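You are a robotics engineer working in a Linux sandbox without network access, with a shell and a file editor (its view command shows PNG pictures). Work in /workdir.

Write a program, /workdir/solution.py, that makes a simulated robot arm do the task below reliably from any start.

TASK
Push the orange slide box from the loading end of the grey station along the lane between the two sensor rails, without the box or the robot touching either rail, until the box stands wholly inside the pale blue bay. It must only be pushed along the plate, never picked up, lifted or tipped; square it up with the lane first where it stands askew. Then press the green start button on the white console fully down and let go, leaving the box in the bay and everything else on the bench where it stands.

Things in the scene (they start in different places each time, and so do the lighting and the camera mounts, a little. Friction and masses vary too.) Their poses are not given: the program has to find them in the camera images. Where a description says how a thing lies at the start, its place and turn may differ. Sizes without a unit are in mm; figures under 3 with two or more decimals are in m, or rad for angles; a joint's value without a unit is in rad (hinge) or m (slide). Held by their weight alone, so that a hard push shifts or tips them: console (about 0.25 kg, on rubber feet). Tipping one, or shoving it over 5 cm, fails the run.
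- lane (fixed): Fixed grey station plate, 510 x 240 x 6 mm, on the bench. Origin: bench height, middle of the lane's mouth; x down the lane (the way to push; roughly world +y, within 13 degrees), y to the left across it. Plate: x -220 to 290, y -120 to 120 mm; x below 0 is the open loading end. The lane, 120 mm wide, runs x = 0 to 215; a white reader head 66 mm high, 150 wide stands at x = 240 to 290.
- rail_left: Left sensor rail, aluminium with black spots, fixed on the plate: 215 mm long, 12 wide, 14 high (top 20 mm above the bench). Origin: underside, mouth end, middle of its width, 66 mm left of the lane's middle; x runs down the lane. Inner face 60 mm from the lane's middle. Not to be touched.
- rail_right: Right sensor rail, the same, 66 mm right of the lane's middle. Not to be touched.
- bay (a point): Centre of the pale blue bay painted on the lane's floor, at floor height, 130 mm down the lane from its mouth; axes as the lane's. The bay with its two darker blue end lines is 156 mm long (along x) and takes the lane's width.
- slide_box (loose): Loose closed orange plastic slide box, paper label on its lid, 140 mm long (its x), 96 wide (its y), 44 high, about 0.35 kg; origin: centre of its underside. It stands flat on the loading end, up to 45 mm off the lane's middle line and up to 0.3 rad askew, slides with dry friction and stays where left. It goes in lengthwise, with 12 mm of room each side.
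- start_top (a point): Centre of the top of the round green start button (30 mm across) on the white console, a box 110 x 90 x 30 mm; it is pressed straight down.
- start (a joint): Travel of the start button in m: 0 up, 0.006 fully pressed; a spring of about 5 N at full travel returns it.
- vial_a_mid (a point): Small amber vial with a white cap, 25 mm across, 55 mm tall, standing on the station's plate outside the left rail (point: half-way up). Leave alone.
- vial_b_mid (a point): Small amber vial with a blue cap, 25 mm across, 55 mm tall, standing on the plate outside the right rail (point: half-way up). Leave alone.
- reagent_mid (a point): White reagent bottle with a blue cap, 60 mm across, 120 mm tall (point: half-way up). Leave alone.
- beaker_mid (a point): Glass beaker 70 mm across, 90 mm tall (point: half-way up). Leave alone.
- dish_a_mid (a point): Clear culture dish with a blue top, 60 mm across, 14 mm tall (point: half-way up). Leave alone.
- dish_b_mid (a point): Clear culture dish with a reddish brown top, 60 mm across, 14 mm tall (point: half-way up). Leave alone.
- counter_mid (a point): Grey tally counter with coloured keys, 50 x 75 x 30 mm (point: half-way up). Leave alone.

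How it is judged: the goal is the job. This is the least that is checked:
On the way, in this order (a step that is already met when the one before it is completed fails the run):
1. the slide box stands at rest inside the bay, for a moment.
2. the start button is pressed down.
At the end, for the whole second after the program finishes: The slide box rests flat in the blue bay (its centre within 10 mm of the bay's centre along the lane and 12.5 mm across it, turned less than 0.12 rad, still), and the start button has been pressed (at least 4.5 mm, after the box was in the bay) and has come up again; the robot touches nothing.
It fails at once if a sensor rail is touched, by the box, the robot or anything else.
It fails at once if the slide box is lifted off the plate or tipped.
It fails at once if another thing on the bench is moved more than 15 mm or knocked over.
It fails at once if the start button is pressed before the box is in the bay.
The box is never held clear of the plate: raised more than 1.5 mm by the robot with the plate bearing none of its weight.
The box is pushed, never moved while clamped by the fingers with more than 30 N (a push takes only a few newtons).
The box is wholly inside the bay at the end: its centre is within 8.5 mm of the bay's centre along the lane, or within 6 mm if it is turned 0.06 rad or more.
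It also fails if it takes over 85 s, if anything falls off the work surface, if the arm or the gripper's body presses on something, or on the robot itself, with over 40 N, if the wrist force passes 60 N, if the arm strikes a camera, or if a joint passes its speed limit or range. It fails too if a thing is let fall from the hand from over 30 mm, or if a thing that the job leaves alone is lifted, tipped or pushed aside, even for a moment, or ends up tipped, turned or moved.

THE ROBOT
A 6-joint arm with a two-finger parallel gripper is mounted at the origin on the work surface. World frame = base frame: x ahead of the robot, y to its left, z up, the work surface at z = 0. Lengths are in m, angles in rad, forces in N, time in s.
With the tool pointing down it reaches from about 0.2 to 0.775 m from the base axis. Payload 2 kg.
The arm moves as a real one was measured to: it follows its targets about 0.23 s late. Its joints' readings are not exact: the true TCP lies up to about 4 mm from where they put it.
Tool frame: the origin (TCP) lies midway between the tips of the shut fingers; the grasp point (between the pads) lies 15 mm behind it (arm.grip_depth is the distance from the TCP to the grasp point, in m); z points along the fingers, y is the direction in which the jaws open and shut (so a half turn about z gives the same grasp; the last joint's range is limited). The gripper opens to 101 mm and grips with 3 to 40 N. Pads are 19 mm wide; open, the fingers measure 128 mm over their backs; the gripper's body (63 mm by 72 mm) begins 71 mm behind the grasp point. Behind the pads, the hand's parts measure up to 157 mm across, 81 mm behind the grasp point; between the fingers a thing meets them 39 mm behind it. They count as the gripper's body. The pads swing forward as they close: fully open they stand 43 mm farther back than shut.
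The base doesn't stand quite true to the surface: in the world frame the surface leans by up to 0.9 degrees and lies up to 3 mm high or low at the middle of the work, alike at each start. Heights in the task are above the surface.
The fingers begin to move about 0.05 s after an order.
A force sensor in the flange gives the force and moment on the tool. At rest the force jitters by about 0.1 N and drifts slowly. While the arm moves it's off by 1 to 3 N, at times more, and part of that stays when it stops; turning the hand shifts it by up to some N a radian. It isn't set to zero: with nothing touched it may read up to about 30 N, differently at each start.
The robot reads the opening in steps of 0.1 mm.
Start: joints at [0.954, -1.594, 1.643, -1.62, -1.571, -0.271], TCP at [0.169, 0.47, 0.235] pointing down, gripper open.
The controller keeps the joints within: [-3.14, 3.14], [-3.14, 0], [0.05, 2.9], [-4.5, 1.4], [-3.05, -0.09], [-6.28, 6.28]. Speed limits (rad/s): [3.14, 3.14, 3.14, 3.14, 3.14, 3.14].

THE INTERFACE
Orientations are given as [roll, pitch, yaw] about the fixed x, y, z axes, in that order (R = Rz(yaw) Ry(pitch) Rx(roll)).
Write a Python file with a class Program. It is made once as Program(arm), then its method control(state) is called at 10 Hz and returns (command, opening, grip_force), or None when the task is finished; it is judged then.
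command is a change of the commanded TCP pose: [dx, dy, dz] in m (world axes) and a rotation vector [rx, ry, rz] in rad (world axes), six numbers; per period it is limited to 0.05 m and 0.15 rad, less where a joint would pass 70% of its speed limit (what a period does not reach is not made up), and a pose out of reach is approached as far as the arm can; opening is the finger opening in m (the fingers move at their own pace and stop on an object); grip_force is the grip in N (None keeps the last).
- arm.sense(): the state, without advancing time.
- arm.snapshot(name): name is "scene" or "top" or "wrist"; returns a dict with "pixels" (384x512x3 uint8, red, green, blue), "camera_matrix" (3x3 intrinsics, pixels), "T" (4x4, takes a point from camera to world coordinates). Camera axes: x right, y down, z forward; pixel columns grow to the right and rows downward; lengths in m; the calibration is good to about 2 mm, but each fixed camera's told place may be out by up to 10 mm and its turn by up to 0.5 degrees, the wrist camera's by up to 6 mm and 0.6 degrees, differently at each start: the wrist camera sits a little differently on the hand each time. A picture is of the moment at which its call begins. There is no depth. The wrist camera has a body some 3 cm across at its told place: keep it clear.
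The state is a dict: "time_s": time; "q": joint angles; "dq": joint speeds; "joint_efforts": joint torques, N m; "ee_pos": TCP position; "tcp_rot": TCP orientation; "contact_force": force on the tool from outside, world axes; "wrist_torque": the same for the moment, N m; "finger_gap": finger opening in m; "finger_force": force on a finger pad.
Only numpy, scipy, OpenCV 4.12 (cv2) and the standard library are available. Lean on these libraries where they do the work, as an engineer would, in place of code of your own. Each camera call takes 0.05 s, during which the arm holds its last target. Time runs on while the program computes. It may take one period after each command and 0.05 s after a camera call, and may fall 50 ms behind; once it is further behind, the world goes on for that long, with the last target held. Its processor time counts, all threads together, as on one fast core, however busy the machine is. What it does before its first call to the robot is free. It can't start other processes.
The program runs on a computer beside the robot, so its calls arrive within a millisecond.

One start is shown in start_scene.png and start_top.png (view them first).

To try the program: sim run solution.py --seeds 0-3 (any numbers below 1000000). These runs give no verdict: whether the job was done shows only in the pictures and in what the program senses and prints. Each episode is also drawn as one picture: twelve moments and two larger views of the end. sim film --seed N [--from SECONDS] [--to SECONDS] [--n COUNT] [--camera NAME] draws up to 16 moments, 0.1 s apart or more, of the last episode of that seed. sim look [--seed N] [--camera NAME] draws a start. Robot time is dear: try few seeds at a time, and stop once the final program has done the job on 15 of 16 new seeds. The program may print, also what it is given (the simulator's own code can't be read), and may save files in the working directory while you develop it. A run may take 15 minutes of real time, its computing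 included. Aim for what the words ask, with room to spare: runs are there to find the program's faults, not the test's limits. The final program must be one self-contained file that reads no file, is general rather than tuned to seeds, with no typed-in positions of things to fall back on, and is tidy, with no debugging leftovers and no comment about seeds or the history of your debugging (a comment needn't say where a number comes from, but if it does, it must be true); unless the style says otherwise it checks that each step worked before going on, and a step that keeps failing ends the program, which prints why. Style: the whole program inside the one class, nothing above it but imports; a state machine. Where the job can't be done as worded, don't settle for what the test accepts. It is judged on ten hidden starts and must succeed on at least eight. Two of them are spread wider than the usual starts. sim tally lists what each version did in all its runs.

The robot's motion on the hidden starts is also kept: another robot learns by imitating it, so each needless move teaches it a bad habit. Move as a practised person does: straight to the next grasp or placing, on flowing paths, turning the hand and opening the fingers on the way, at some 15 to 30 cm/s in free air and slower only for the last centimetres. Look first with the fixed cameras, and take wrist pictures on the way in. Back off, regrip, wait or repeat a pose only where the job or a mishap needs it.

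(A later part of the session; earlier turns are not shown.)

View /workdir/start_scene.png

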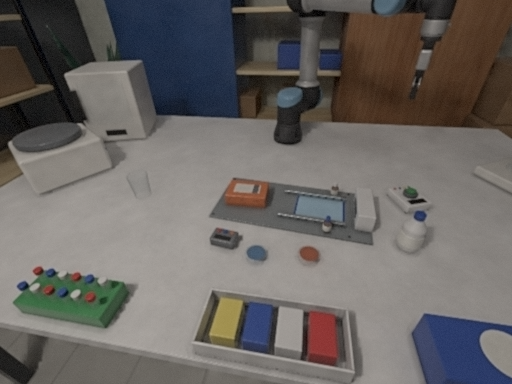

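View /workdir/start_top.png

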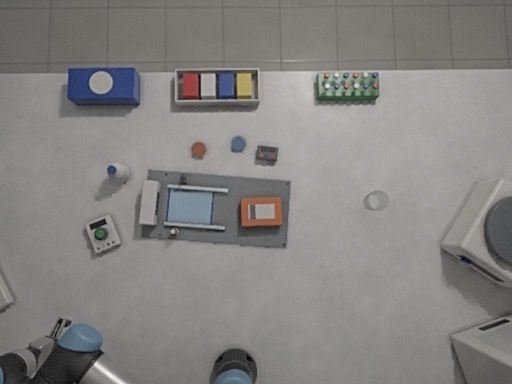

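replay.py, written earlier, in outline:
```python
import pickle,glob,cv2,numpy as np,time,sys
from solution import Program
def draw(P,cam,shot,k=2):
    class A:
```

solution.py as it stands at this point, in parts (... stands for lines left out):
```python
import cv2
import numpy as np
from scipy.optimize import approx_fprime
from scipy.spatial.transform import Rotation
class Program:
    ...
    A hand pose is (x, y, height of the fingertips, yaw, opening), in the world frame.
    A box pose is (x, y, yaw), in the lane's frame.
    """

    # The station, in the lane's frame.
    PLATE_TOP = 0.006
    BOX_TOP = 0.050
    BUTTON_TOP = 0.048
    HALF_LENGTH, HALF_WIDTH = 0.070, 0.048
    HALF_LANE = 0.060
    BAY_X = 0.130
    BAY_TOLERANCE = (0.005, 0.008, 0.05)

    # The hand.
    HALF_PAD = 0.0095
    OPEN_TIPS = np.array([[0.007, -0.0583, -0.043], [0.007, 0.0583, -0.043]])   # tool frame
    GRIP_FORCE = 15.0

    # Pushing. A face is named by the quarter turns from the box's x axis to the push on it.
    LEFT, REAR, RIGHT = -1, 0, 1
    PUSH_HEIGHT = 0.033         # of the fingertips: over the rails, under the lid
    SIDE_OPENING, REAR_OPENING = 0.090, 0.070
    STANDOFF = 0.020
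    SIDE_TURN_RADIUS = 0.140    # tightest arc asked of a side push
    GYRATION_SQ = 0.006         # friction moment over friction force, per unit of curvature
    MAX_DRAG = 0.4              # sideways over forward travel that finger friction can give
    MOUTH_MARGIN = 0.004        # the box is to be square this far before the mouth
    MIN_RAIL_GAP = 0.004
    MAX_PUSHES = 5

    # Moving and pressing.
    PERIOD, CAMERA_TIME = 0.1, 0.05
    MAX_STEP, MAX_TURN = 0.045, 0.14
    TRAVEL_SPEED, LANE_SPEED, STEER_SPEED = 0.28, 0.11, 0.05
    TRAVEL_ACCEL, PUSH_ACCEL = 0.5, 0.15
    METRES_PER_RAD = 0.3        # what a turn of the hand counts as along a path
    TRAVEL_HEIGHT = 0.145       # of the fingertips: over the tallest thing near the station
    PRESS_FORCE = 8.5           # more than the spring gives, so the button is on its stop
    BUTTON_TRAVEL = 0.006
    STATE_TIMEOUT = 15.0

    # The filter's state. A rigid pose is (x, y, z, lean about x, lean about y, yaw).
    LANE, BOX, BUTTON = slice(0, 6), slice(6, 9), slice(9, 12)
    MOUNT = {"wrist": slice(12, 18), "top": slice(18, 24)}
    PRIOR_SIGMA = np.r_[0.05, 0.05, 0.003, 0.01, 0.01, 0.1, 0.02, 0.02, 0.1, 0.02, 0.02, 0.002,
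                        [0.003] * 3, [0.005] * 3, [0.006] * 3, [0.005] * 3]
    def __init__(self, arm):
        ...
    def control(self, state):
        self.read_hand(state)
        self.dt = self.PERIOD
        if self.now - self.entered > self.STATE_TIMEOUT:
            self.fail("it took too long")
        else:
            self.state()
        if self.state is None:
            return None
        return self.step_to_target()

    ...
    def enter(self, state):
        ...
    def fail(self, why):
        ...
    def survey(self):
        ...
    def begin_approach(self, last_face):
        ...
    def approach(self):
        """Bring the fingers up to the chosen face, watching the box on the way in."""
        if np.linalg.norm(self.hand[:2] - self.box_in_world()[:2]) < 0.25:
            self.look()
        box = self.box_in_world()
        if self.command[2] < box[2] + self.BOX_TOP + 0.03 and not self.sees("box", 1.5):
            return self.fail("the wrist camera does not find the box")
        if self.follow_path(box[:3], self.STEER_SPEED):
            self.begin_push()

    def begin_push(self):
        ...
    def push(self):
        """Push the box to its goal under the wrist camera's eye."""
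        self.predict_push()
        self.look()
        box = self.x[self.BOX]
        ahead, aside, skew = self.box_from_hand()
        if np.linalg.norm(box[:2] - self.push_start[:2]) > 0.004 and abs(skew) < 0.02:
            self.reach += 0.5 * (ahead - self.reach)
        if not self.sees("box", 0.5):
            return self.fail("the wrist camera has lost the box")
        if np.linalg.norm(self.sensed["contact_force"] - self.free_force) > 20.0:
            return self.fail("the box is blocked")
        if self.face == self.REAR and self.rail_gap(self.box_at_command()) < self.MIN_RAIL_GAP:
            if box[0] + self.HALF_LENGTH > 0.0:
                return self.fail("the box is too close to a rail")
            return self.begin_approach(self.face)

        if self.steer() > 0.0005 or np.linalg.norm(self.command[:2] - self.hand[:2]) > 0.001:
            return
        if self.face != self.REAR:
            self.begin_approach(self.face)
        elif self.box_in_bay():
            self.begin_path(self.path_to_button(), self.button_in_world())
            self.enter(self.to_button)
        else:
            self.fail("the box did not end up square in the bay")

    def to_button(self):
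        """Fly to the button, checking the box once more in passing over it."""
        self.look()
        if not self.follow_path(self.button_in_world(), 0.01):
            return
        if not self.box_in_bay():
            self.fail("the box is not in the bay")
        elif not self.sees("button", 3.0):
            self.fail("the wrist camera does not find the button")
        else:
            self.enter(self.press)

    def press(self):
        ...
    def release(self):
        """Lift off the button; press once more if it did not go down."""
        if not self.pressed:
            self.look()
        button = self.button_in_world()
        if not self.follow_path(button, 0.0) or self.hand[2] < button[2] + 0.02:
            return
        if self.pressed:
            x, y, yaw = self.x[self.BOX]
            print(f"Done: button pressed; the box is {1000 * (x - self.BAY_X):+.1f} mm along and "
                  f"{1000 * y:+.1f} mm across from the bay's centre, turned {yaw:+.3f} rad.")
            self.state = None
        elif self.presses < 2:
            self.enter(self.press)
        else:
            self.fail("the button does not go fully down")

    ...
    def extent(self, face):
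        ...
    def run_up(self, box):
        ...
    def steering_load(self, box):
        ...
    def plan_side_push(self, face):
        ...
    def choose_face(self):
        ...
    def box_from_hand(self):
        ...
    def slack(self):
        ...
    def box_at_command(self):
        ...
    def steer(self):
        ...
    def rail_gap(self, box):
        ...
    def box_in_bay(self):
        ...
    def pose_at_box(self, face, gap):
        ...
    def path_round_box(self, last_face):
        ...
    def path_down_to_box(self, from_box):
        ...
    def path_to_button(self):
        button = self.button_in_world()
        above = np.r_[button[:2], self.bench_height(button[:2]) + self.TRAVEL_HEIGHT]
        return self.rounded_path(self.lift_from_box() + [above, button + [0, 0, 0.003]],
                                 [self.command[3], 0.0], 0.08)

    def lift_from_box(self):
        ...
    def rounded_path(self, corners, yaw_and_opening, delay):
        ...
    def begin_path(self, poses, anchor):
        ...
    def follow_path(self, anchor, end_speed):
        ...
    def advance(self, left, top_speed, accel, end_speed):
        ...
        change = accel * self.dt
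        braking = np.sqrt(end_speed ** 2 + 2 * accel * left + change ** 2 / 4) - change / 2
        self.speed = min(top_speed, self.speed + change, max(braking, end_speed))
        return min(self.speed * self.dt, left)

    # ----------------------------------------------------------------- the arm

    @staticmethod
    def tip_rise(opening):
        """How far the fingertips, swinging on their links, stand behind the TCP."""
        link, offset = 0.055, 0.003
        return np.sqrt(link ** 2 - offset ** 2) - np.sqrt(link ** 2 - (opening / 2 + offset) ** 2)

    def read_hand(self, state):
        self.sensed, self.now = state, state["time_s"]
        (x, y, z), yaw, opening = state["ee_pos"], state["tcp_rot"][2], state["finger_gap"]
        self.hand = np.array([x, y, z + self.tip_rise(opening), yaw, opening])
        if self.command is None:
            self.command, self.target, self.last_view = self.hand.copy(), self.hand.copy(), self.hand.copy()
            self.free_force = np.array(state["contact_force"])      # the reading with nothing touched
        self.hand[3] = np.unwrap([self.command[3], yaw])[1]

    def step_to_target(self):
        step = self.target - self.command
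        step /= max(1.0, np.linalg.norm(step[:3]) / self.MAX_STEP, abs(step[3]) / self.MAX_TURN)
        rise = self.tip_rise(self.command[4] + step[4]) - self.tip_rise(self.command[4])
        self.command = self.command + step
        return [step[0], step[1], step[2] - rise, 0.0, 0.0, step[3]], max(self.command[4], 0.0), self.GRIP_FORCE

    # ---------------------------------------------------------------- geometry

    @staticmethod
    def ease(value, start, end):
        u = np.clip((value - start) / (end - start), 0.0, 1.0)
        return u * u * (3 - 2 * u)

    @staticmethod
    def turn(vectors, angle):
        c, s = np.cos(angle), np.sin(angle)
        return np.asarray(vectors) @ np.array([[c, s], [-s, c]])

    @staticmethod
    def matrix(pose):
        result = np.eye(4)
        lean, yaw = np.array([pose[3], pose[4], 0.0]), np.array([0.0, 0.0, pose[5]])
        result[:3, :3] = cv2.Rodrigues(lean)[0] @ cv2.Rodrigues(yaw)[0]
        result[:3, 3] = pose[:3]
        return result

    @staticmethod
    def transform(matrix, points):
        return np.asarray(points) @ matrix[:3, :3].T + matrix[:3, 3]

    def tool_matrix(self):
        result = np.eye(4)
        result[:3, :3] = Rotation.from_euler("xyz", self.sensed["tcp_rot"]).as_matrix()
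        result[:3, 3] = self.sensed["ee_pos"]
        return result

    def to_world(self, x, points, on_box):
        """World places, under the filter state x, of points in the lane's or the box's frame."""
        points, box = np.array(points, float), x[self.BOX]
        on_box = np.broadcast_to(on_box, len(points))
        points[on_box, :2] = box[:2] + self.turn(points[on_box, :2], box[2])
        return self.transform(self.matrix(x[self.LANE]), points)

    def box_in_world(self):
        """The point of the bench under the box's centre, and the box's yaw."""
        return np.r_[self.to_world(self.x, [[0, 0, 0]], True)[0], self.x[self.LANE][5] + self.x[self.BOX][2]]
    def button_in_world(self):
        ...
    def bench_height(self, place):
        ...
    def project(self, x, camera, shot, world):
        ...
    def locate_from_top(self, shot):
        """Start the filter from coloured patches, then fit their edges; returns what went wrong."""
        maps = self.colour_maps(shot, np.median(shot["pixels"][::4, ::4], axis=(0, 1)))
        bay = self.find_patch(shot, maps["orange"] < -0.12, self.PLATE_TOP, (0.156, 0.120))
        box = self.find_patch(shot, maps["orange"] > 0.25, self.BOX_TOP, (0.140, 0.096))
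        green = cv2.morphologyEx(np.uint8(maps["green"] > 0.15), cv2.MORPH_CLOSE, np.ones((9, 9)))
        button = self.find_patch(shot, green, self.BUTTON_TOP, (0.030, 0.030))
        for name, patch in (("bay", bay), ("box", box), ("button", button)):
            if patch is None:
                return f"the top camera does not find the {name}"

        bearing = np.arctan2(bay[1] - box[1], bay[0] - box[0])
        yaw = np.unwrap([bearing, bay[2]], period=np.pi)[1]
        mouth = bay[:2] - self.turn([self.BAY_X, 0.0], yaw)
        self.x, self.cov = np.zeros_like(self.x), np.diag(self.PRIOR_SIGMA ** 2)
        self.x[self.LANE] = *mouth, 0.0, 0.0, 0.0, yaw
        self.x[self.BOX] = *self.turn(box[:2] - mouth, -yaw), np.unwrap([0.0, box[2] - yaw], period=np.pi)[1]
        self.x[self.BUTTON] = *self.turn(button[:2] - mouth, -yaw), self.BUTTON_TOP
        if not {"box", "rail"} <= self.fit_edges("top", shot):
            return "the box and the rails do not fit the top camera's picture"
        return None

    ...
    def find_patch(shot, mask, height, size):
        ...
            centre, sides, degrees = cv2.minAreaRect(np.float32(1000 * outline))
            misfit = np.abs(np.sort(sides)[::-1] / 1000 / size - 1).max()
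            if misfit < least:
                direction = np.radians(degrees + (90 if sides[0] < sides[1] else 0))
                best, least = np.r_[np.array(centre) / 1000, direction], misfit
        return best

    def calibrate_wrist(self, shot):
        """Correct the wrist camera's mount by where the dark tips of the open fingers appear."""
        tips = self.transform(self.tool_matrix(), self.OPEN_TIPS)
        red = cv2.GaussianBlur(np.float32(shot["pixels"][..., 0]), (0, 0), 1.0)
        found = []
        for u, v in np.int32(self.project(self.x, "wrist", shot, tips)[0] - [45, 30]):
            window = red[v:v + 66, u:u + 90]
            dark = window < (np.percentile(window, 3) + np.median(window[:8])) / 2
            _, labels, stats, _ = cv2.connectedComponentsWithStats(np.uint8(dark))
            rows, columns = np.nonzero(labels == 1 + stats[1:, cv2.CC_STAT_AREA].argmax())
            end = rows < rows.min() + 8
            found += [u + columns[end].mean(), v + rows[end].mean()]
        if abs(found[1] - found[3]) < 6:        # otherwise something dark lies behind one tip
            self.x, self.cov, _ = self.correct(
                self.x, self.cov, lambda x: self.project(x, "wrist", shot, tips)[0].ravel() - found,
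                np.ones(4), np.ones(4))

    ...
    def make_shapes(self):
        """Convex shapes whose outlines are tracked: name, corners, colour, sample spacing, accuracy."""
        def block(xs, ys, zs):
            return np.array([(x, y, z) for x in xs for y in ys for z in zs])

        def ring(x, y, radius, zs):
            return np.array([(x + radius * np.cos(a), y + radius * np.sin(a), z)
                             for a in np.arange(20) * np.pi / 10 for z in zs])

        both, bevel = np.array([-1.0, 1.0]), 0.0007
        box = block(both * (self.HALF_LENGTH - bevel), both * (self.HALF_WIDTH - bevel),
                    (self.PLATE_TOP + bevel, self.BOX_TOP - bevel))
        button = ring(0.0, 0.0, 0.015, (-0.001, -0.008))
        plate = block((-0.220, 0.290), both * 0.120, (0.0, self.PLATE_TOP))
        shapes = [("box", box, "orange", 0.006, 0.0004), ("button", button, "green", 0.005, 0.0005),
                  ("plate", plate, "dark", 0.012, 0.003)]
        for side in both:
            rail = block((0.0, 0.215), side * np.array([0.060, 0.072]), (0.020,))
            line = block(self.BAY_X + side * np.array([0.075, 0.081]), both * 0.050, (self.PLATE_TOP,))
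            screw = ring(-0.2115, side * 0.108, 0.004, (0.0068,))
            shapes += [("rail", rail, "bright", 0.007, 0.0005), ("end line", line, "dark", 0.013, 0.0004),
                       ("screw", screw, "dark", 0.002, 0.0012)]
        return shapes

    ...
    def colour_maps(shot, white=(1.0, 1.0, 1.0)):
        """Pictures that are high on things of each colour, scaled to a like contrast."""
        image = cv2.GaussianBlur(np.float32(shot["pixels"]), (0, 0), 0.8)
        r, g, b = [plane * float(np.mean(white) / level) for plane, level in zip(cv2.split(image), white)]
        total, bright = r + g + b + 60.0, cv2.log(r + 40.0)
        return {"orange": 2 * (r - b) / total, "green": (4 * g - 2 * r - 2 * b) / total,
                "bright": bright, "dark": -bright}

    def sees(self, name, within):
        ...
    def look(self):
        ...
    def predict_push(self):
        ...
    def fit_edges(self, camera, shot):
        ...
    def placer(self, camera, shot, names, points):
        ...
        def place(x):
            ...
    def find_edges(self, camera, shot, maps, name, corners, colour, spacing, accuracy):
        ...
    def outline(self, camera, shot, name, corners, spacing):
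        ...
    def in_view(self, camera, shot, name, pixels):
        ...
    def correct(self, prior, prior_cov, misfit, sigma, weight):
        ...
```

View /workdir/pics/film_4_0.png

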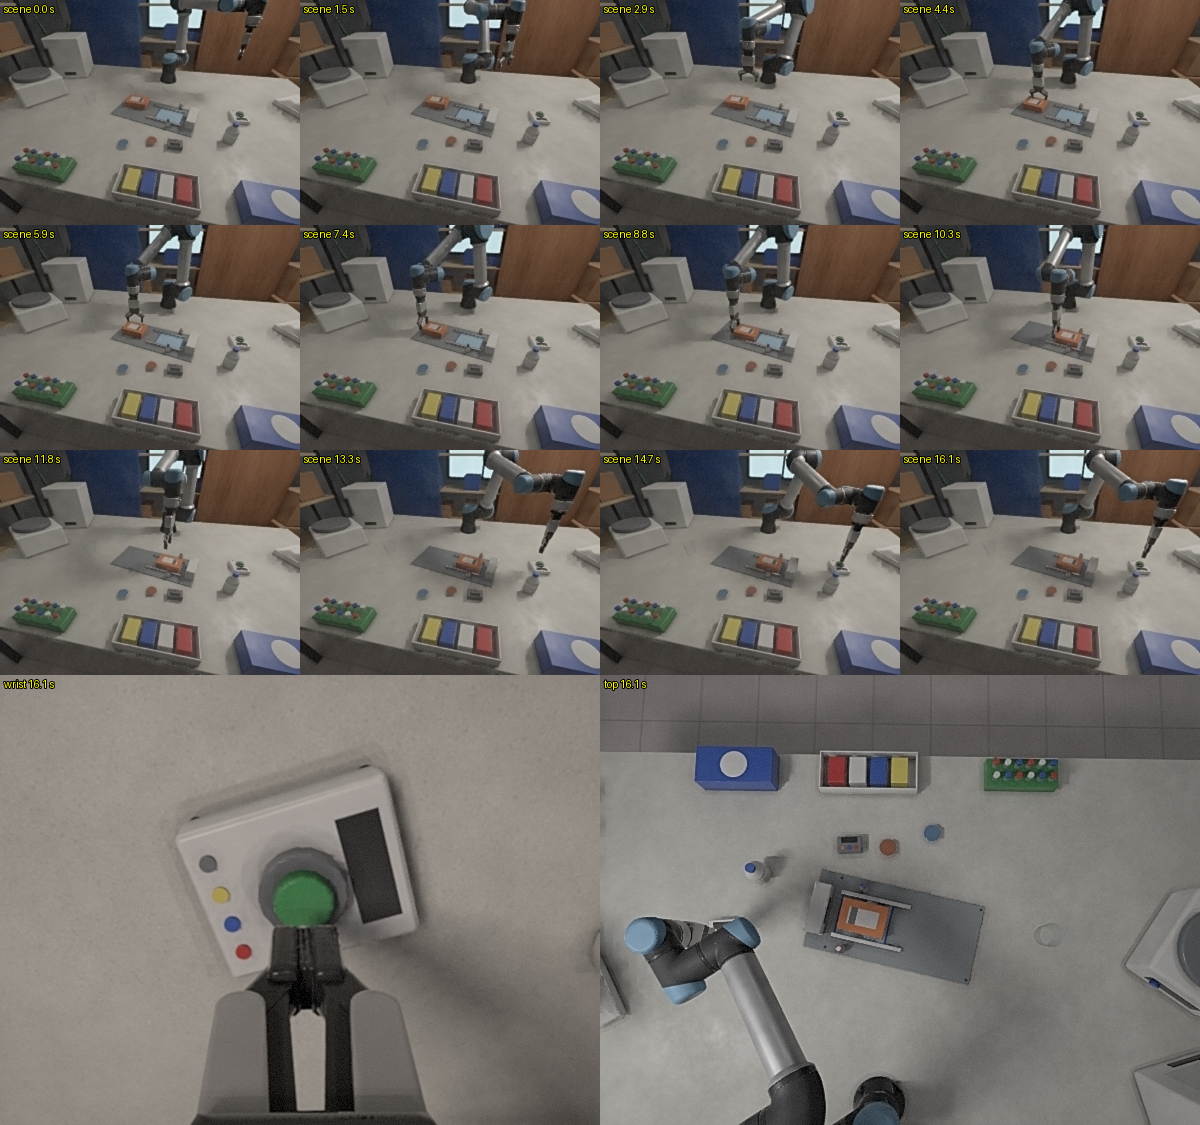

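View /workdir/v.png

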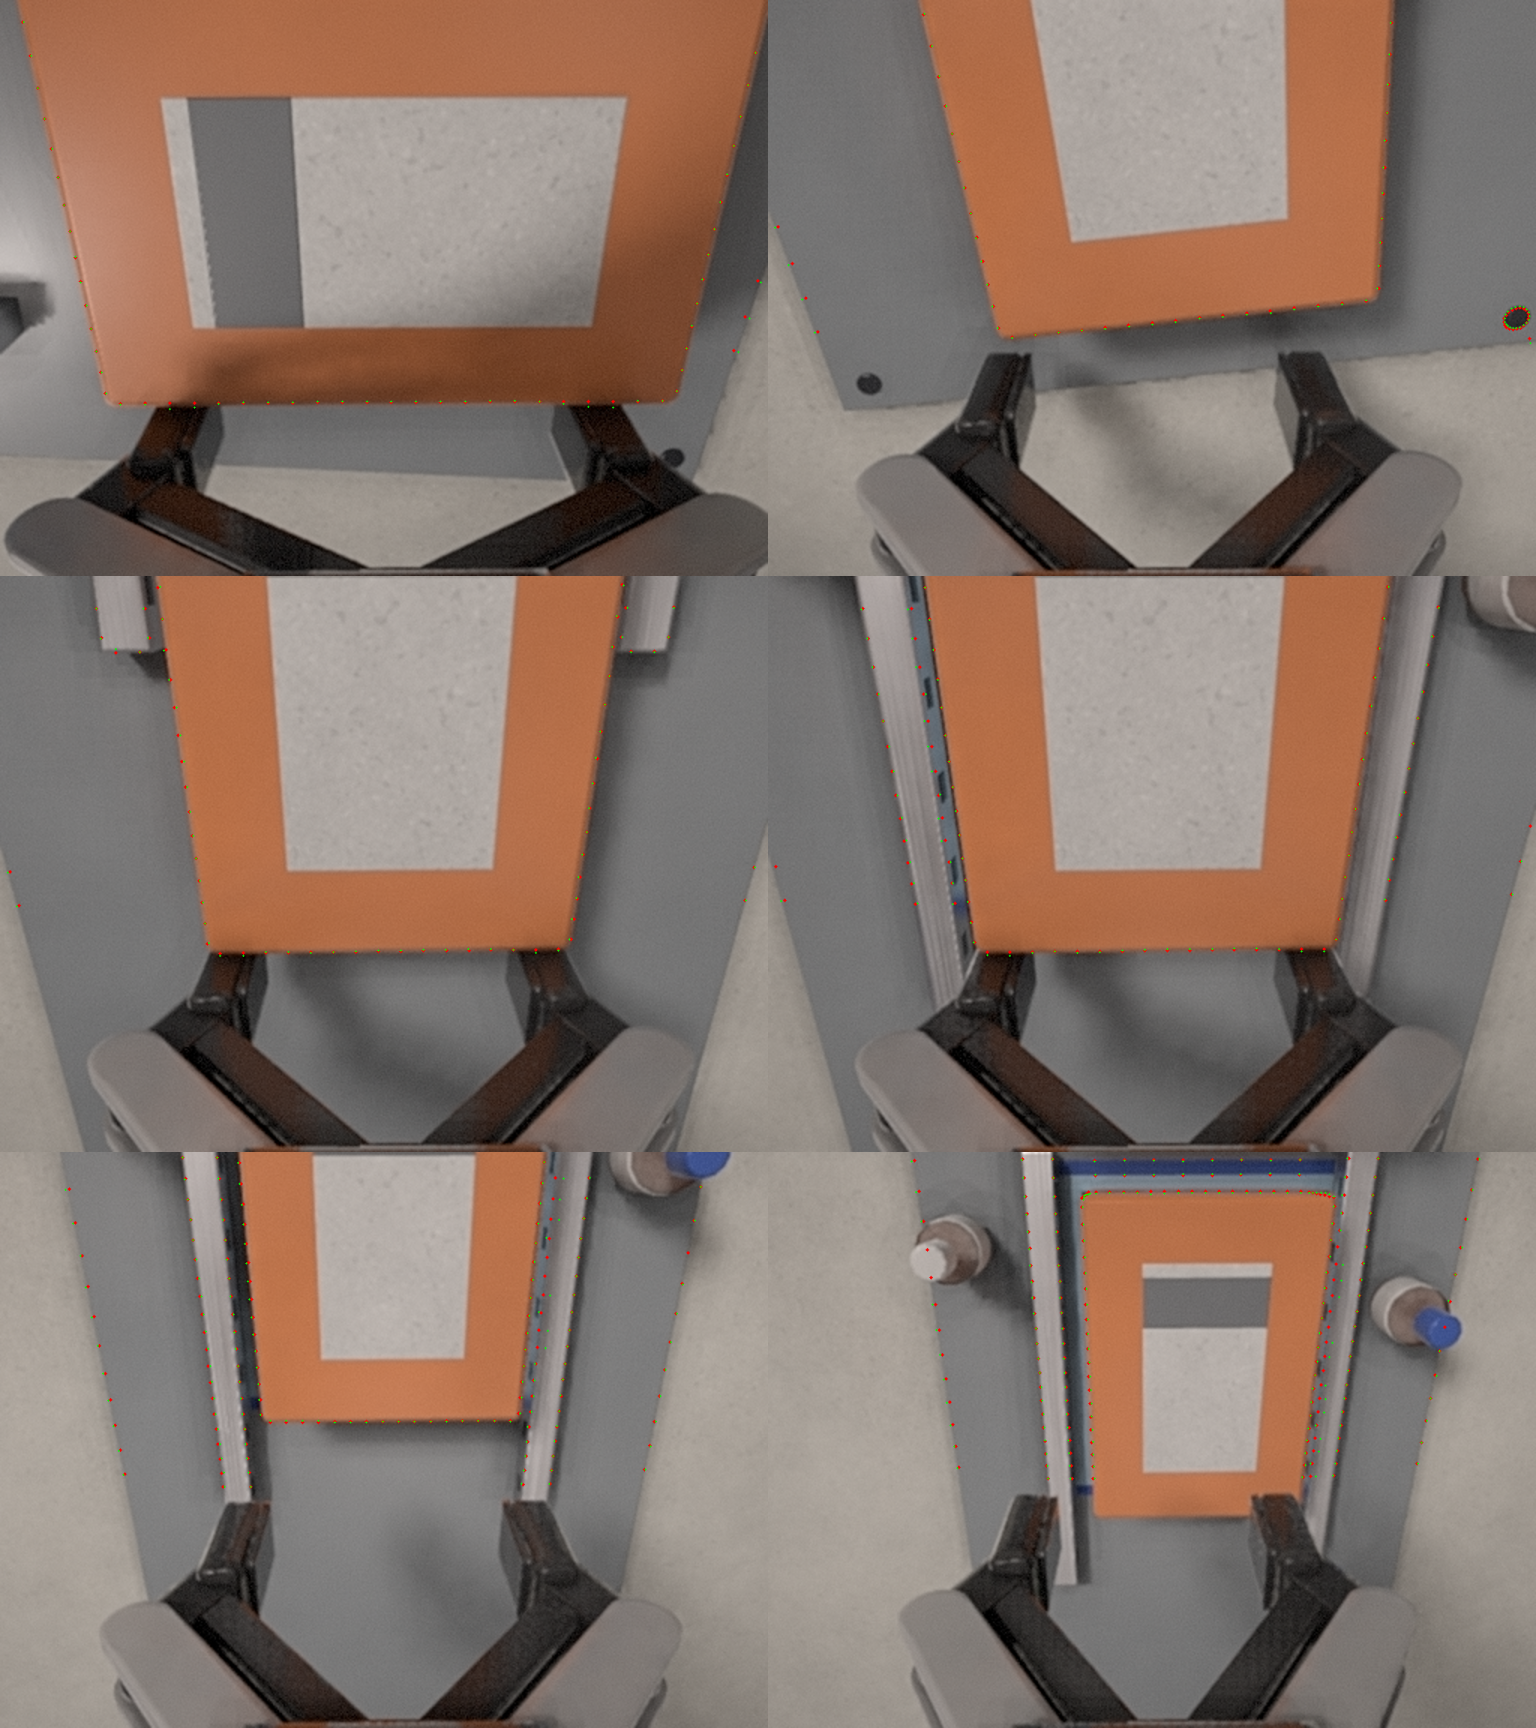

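```bash
cd /workdir; python3 - <<'E'
s=open('solution.py').read()
def R(a,b):
    global s
    assert a in s,a
    s=s.replace(a,b)
R("BUTTON_TOP = 0.048","BUTTON_TOP = 0.051");R("(-0.001, -0.008)","(-0.003, -0.010)")
R("HALF_PAD = 0.0095","HALF_FINGER = 0.0105");R("HALF_PAD","HALF_FINGER")
R("METRES_PER_RAD = 0.3 ","METRES_PER_RAD = 0.2 ")
R("""        if np.linalg.norm(self.hand[:2] - self.box_in_world()[:2]) < 0.25:
""","""        ahead, aside, skew = self.box_from_hand()
        if np.hypot(ahead, aside) < 0.30 and abs(skew) < 0.7:
""")
R("""self.sees("box", 1.5)""","""self.sees("box", 3.0)""")
R("""            self.begin_path(self.path_to_button(), self.button_in_world())
            self.enter(self.to_button)
""","""            self.begin_to_button(self.lift_from_box(), self.TRAVEL_HEIGHT)
""")
R("""    def to_button(self):""","""    def begin_to_button(self, start, height):
        button = self.button_in_world()
        above = np.r_[button[:2], self.bench_height(button[:2]) + height]
        path = self.rounded_path(start + [above, button + [0, 0, 0.003]], [self.command[3], 0.0], 0.08)
        self.begin_path(path, button)
        self.enter(self.to_button)

    def to_button(self):""") if 0 else None
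R("""            self.begin_to_button(self.lift_from_box(), self.TRAVEL_HEIGHT)
""","""            self.begin_path(self.path_to_button(), self.button_in_world())
            self.enter(self.to_button)
""")
R("""        elif self.presses < 2:
            self.enter(self.press)""","""        elif self.presses < 2:
            self.begin_path(np.array([self.command, np.r_[button + self.HOVER, self.command[3:]]]), button)
            self.enter(self.to_button)""")
R("button + [0, 0, 0.003]]","button + self.HOVER]")
R("    STATE_TIMEOUT","    HOVER = np.array([0.0, 0.0, 0.003])     # where the press begins, from the button's top\n    STATE_TIMEOUT")
open('solution.py','w').write(s)
E
time (seq 24 159 | while read s; do f=$(sim look --seed $s --camera top | cut -d' ' -f2); cp $f tops/$s.png; done)
cat > det.py <<'E'
from replay import *
g=pickle.load(open('data/g_4724460.pkl','rb'));X=[];ims=[]
for s in range(160):
    P=Program(None);P.read_hand(g['st']);sh=dict(g['top']);sh['pixels']=cv2.imread('tops/%d.png'%s)[...,::-1].copy()
    P.PRIOR_SIGMA=P.PRIOR_SIGMA.copy();P.PRIOR_SIGMA[20]=.03;P.PRIOR_SIGMA[21:23]=.03
    r=P.locate_from_top(sh)
    if r: print(s,r);continue
    P.pushes=1;f=P.choose_face();ld,e=P.plan_side_push(f) if f else (P.steering_load(P.x[6:9]),P.x[6:9]);X.append(np.r_[P.x[:12],P.button_in_world()])
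    u,v=np.int32(P.project(P.x,'top',sh,P.button_in_world()[None])[0][0]);ims.append(cv2.getRectSubPix(sh['pixels'],(50,50),(float(u),float(v)))[...,::-1])
    if ld>.4 or f==0: print(s,P.x[6:9]*1000,f,'%.2f'%ld,e*1000)
X=np.array(X)*1000;print(X.min(0),X.max(0),X.argmin(0),X.argmax(0),sep='\n')
ims+=[ims[0]*0]*(160-len(ims));cv2.imwrite('v.png',np.vstack([np.hstack(ims[i:i+20]) for i in range(0,160,20)]))
E
python3 det.py
```

View /workdir/v.png

```text
2 [-117.7   19.1 -253.8] -1 0.50 [-120.5    5.4 -153.8]
6 [-105.7    8.7 -100.7] 0 0.57 [-105.7    8.7 -100.7]
17 [-127.5  -11.8   66.8] 0 0.50 [-127.5  -11.8   66.8]
24 [-117.7    6.2 -228.7] 1 0.60 [-116.5   11.5 -189.5]
26 [-111.2    4.7 -184.6] 1 0.57 [-110.5    9.1 -152.4]
28 [-126.3  -14.5  274.2] 1 0.66 [-128.    -7.7  224.2]
32 the top camera does not find the button
36 [-113.7    1.9  242.4] -1 0.58 [-111.4   -9.3  160.2]
37 the top camera does not find the button
40 the top camera does not find the button
47 [-109.   -15.7  199.5] 1 0.45 [-111.    -3.3  110.2]
60 [-109.4    4.   305.1] -1 0.84 [-105.6  -11.   194.4]
65 [-104.1    9.3 -267.7] 1 1.12 [-103.1   13.2 -239.1]
70 [-112.3   -5.3 -278.6] 1 0.66 [-108.8    9.8 -167.9]
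71 the top camera does not find the button
76 [-126.4  -18.4  283.3] 1 0.57 [-129.1   -7.3  201.2]
77 the top camera does not find the button
78 [-122.4    5.9 -104.4] 0 0.29 [-122.4    5.9 -104.4]
81 [-117.4   -2.3 -229.8] 1 0.49 [-115.3    9.  -147.7]
89 the top camera does not find the button
95 [-117.1   -3.6  165.4] -1 0.42 [-116.4   -8.5  129.7]
96 the top camera does not find the button
99 [-118.9    5.4   20.5] 0 0.47 [-118.9    5.4   20.5]
100 [-108.1    7.2  253.4] -1 0.62 [-105.    -8.   142.7]
102 [-114.    -1.    38.8] 0 0.16 [-114.    -1.    38.8]
106 the top camera does not find the button
112 [-129.5    1.9 -139.8] 0 0.51 [-129.5    1.9 -139.8]
120 [-115.     3.2  -74.4] 0 0.25 [-115.     3.2  -74.4]
122 [-111.3    1.  -256.6] 1 0.72 [-109.1   10.8 -185.1]
125 the top camera does not find the button
130 [-113.9   -4.3   41.3] 0 0.22 [-113.9   -4.3   41.3]
132 [-112.1   11.2  253.5] -1 0.47 [-108.7   -6.9  121.3]
137 [-118.4   -2.   -82.3] 0 0.53 [-118.4   -2.   -82.3]
138 [-112.1    8.6 -198.1] 1 0.66 [-111.6   11.6 -176.6]
140 [-116.6    6.8 -151.4] 0 0.49 [-116.6    6.8 -151.4]
141 [-117.9    8.9 -109.7] 0 0.39 [-117.9    8.9 -109.7]
149 [-119.8  -26.4  328.7] 1 0.55 [-125.    -6.5  182.3]
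150 [-111.8   17.8 -221.3] -1 0.45 [-114.2    4.  -121.3]
151 [-121.3   -1.7  250. ] -1 0.54 [-119.2  -11.5  178.5]
159 [-103.7  -10.5  251.5] 1 1.06 [-104.9   -5.2  212.2]
[ 463.4 -254.    -0.2   -4.7   -6.2 1337.3 -131.9  -48.1 -293.7  102.  -471.    50.6  332.4  -11.3   48.1]
[ 661.6   90.6    0.3    8.6    3.5 1807.2 -103.1   46.5  334.7  640.4  298.5   51.4  972.3  525.3   55.8]
[ 14 147  47 135  34  49 107  34  86 124 124  41 136 124 135]
[ 47  72  29  62   8  90  65  58  46 110 115 125 124  43  12]

real	3m31.987s
user	0m4.167s
sys	0m1.201s
```

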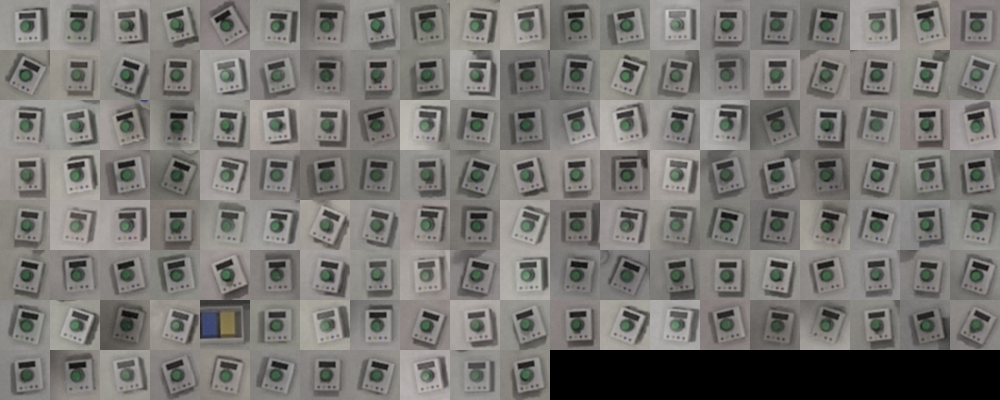

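```bash
cd /workdir; sed -i 's|(4 \* g - 2 \* r - 2 \* b) / total|4 * (g - np.maximum(r, b)) / total|' solution.py
cat > d2.py <<'E'
from replay import *
from collections import defaultdict
np.set_printoptions(precision=2)
R=defaultdict(list)
for s in range(160):
    im=cv2.imread('tops/%d.png'%s)[...,::-1].copy();m=Program.colour_maps({'pixels':im},np.median(im[::4,::4],axis=(0,1)))
    for n,a,ts,sz in(('g',m['green'],(.12,.16,.2,.25,.3),(30,30)),('o',m['orange'],(.15,.2,.25,.3),(140,96)),('b',-m['orange'],(.08,.1,.12,.14),(156,120))):
      for t in ts:
        k=np.uint8(a>t)
        if n=='g':k=cv2.morphologyEx(k,cv2.MORPH_CLOSE,np.ones((9,9)))
        c=[np.sort(cv2.minAreaRect(c)[1])[::-1]*3.45/sz-1 for c in cv2.findContours(k,0,2)[0]]+[np.array([9,9])]*2
        c=sorted([x[abs(x).argmax()] for x in c],key=abs);R[n,t].append((c[0],abs(c[1])))
for k,v in R.items(): v=np.array(v);print(k,np.percentile(v[:,0],[0,2,50,98,100]),np.percentile(v[:,1],[0,2,50]))
E
python3 d2.py
```

```text
('g', 0.12) [-0.76 -0.5   0.03  6.29  6.66] [1.   6.03 6.36]
('g', 0.16) [-0.89 -0.54 -0.08  6.35  6.36] [1.65 5.63 6.25]
('g', 0.2) [-1.   -0.75 -0.19  6.23  6.44] [0.92 4.92 6.13]
('g', 0.25) [-1.   -0.99 -0.43  6.13  9.  ] [0.77 1.   6.02]
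('g', 0.3) [-1.   -1.   -0.54  8.47  9.  ] [0.66 0.8  5.9 ]
('o', 0.15) [0.02 0.04 0.09 0.14 0.14] [0.31 0.33 0.38]
('o', 0.2) [-0.05  0.01  0.06  0.1   0.12] [0.32 0.36 0.42]
('o', 0.25) [-0.15 -0.06  0.02  0.06  0.08] [0.36 0.38 0.46]
('o', 0.3) [-0.57 -0.16 -0.06  0.03  0.04] [0.38 0.41 0.53]
('b', 0.08) [-0.14 -0.14  0.08  0.13  0.16] [0.09 0.1  0.14]
('b', 0.1) [-0.1  -0.1   0.08  0.12  0.13] [0.1  0.1  0.16]
('b', 0.12) [-0.16 -0.14 -0.08  0.1   0.11] [0.08 0.1  0.17]
('b', 0.14) [-0.37 -0.3  -0.11  0.07  0.09] [0.12 0.14 0.22]
```

```bash
cd /workdir; python3 - <<'E'
s=open('solution.py').read()
a=s.index('        bay = self.find_patch');b=s.index('        bearing = ')
s=s[:a]+'''        bays = self.find_patches(shot, -maps["orange"], (0.06, 0.09, 0.12), self.PLATE_TOP, (0.156, 0.120))
        boxes = self.find_patches(shot, maps["orange"], (0.12, 0.19, 0.26), self.BOX_TOP, (0.140, 0.096))
        pairs = [(bay, box) for bay in bays for box in boxes if self.in_line(bay, box)]
        if not pairs:
            return "the top camera does not find the box and the bay"
        bay, box = min(pairs, key=lambda pair: pair[0][3] + pair[1][3])
        button = self.find_button(shot, maps["green"])
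        if button is None:
            return "the top camera does not find the button"

'''+s[b:]
a=s.index('    @staticmethod\n    def find_patch');b=s.index('    def calibrate_wrist')
s=s[:a]+'''    @staticmethod
    def on_level(shot, pixels, height):
        """World x and y of what is seen at the pixels, if it is at the given height."""
        origin, to_ray = shot["T"][:3, 3], shot["T"][:3, :3] @ np.linalg.inv(shot["camera_matrix"])
        rays = np.c_[pixels, np.ones(len(pixels))] @ to_ray.T
        return (origin + rays * (height - origin[2]) / rays[:, 2:])[:, :2]

    def find_patches(self, shot, colour, levels, height, size):
        """Coloured patches of about the given size, as (x, y, long direction, misfit)."""
        patches = []
        for level in levels:
            for contour in cv2.findContours(np.uint8(colour > level), cv2.RETR_EXTERNAL, cv2.CHAIN_APPROX_NONE)[0]:
                if len(contour) < 40:
                    continue
                centre, sides, degrees = cv2.minAreaRect(np.float32(self.on_level(shot, contour[:, 0], height)))
                misfit = np.abs(np.sort(sides)[::-1] / size - 1).max()
                if misfit < 0.3:
                    patches.append(np.r_[centre, np.radians(degrees + 90 * (sides[0] < sides[1])), misfit])
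        return patches

    def in_line(self, bay, box):
        """Whether an orange patch lies where the loading end would be, if a blue patch is the bay."""
        along, across = np.abs(self.turn(box[:2] - bay[:2], -bay[2]))
        return 0.18 < along < 0.33 and across < 0.11

    def find_button(self, shot, green):
        """Place of the small green spot that has no other green round it."""
        spot = cv2.GaussianBlur(green, (0, 0), 1.5)
        surround = cv2.dilate(spot, cv2.circle(np.zeros((29, 29), np.uint8), (14, 14), 12, 1, 2))
        _, score, _, pixel = cv2.minMaxLoc(spot - np.maximum(2 * surround, 0.0))
        return self.on_level(shot, [pixel], self.BUTTON_TOP)[0] if score > 0.03 else None

'''+s[b:]
open('solution.py','w').write(s)
E
python3 det.py | tail -4; python3 det.py | grep the
cat > d3.py <<'E'
from replay import *
o=[]
for s in range(160):
    im=cv2.imread('tops/%d.png'%s)[...,::-1].copy();m=Program.colour_maps({'pixels':im},np.median(im[::4,::4],axis=(0,1)))
    spot = cv2.GaussianBlur(m['green'], (0, 0), 1.5);su = cv2.dilate(spot, cv2.circle(np.zeros((29, 29), np.uint8), (14, 14), 12, 1, 2));sc=spot-np.maximum(2*su,0)
    _,a,_,p=cv2.minMaxLoc(sc);cv2.circle(sc,p,12,0,-1);o.append((round(a,3),round(float(sc.max()),3),s))
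print(sorted(o)[:10],max(x[1] for x in o))
cv2.imwrite('v2.png',np.hstack([cv2.imread('tops/%d.png'%x[2]) for x in sorted(o)[:3]]))
E
python3 d3.py
```

View /workdir/v.png

View /workdir/v2.png

```text
[ 460.7 -260.2   -0.2   -3.7   -5.7 1337.3 -131.8  -48.2 -294.4  221.  -173.9   50.8  333.4  230.5   48.9]
[ 667.3   89.9    0.3    9.     4.2 1806.9 -102.9   46.2  328.8  662.3  298.7   51.4  614.1  522.3   55.7]
[ 14 156  50 144  35  52 115  35  92  11  45  90 145 155 144]
[ 50  76  29  65 121  97  68  61 149 133 123 132 120  21  12]
[(0.056, 0.002, 106), (0.068, 0.005, 32), (0.069, 0.021, 77), (0.077, 0.006, 125), (0.094, 0.007, 133), (0.109, 0.001, 37), (0.119, 0.002, 89), (0.121, 0.008, 96), (0.125, 0.004, 71), (0.145, 0.003, 40)] 0.09
```

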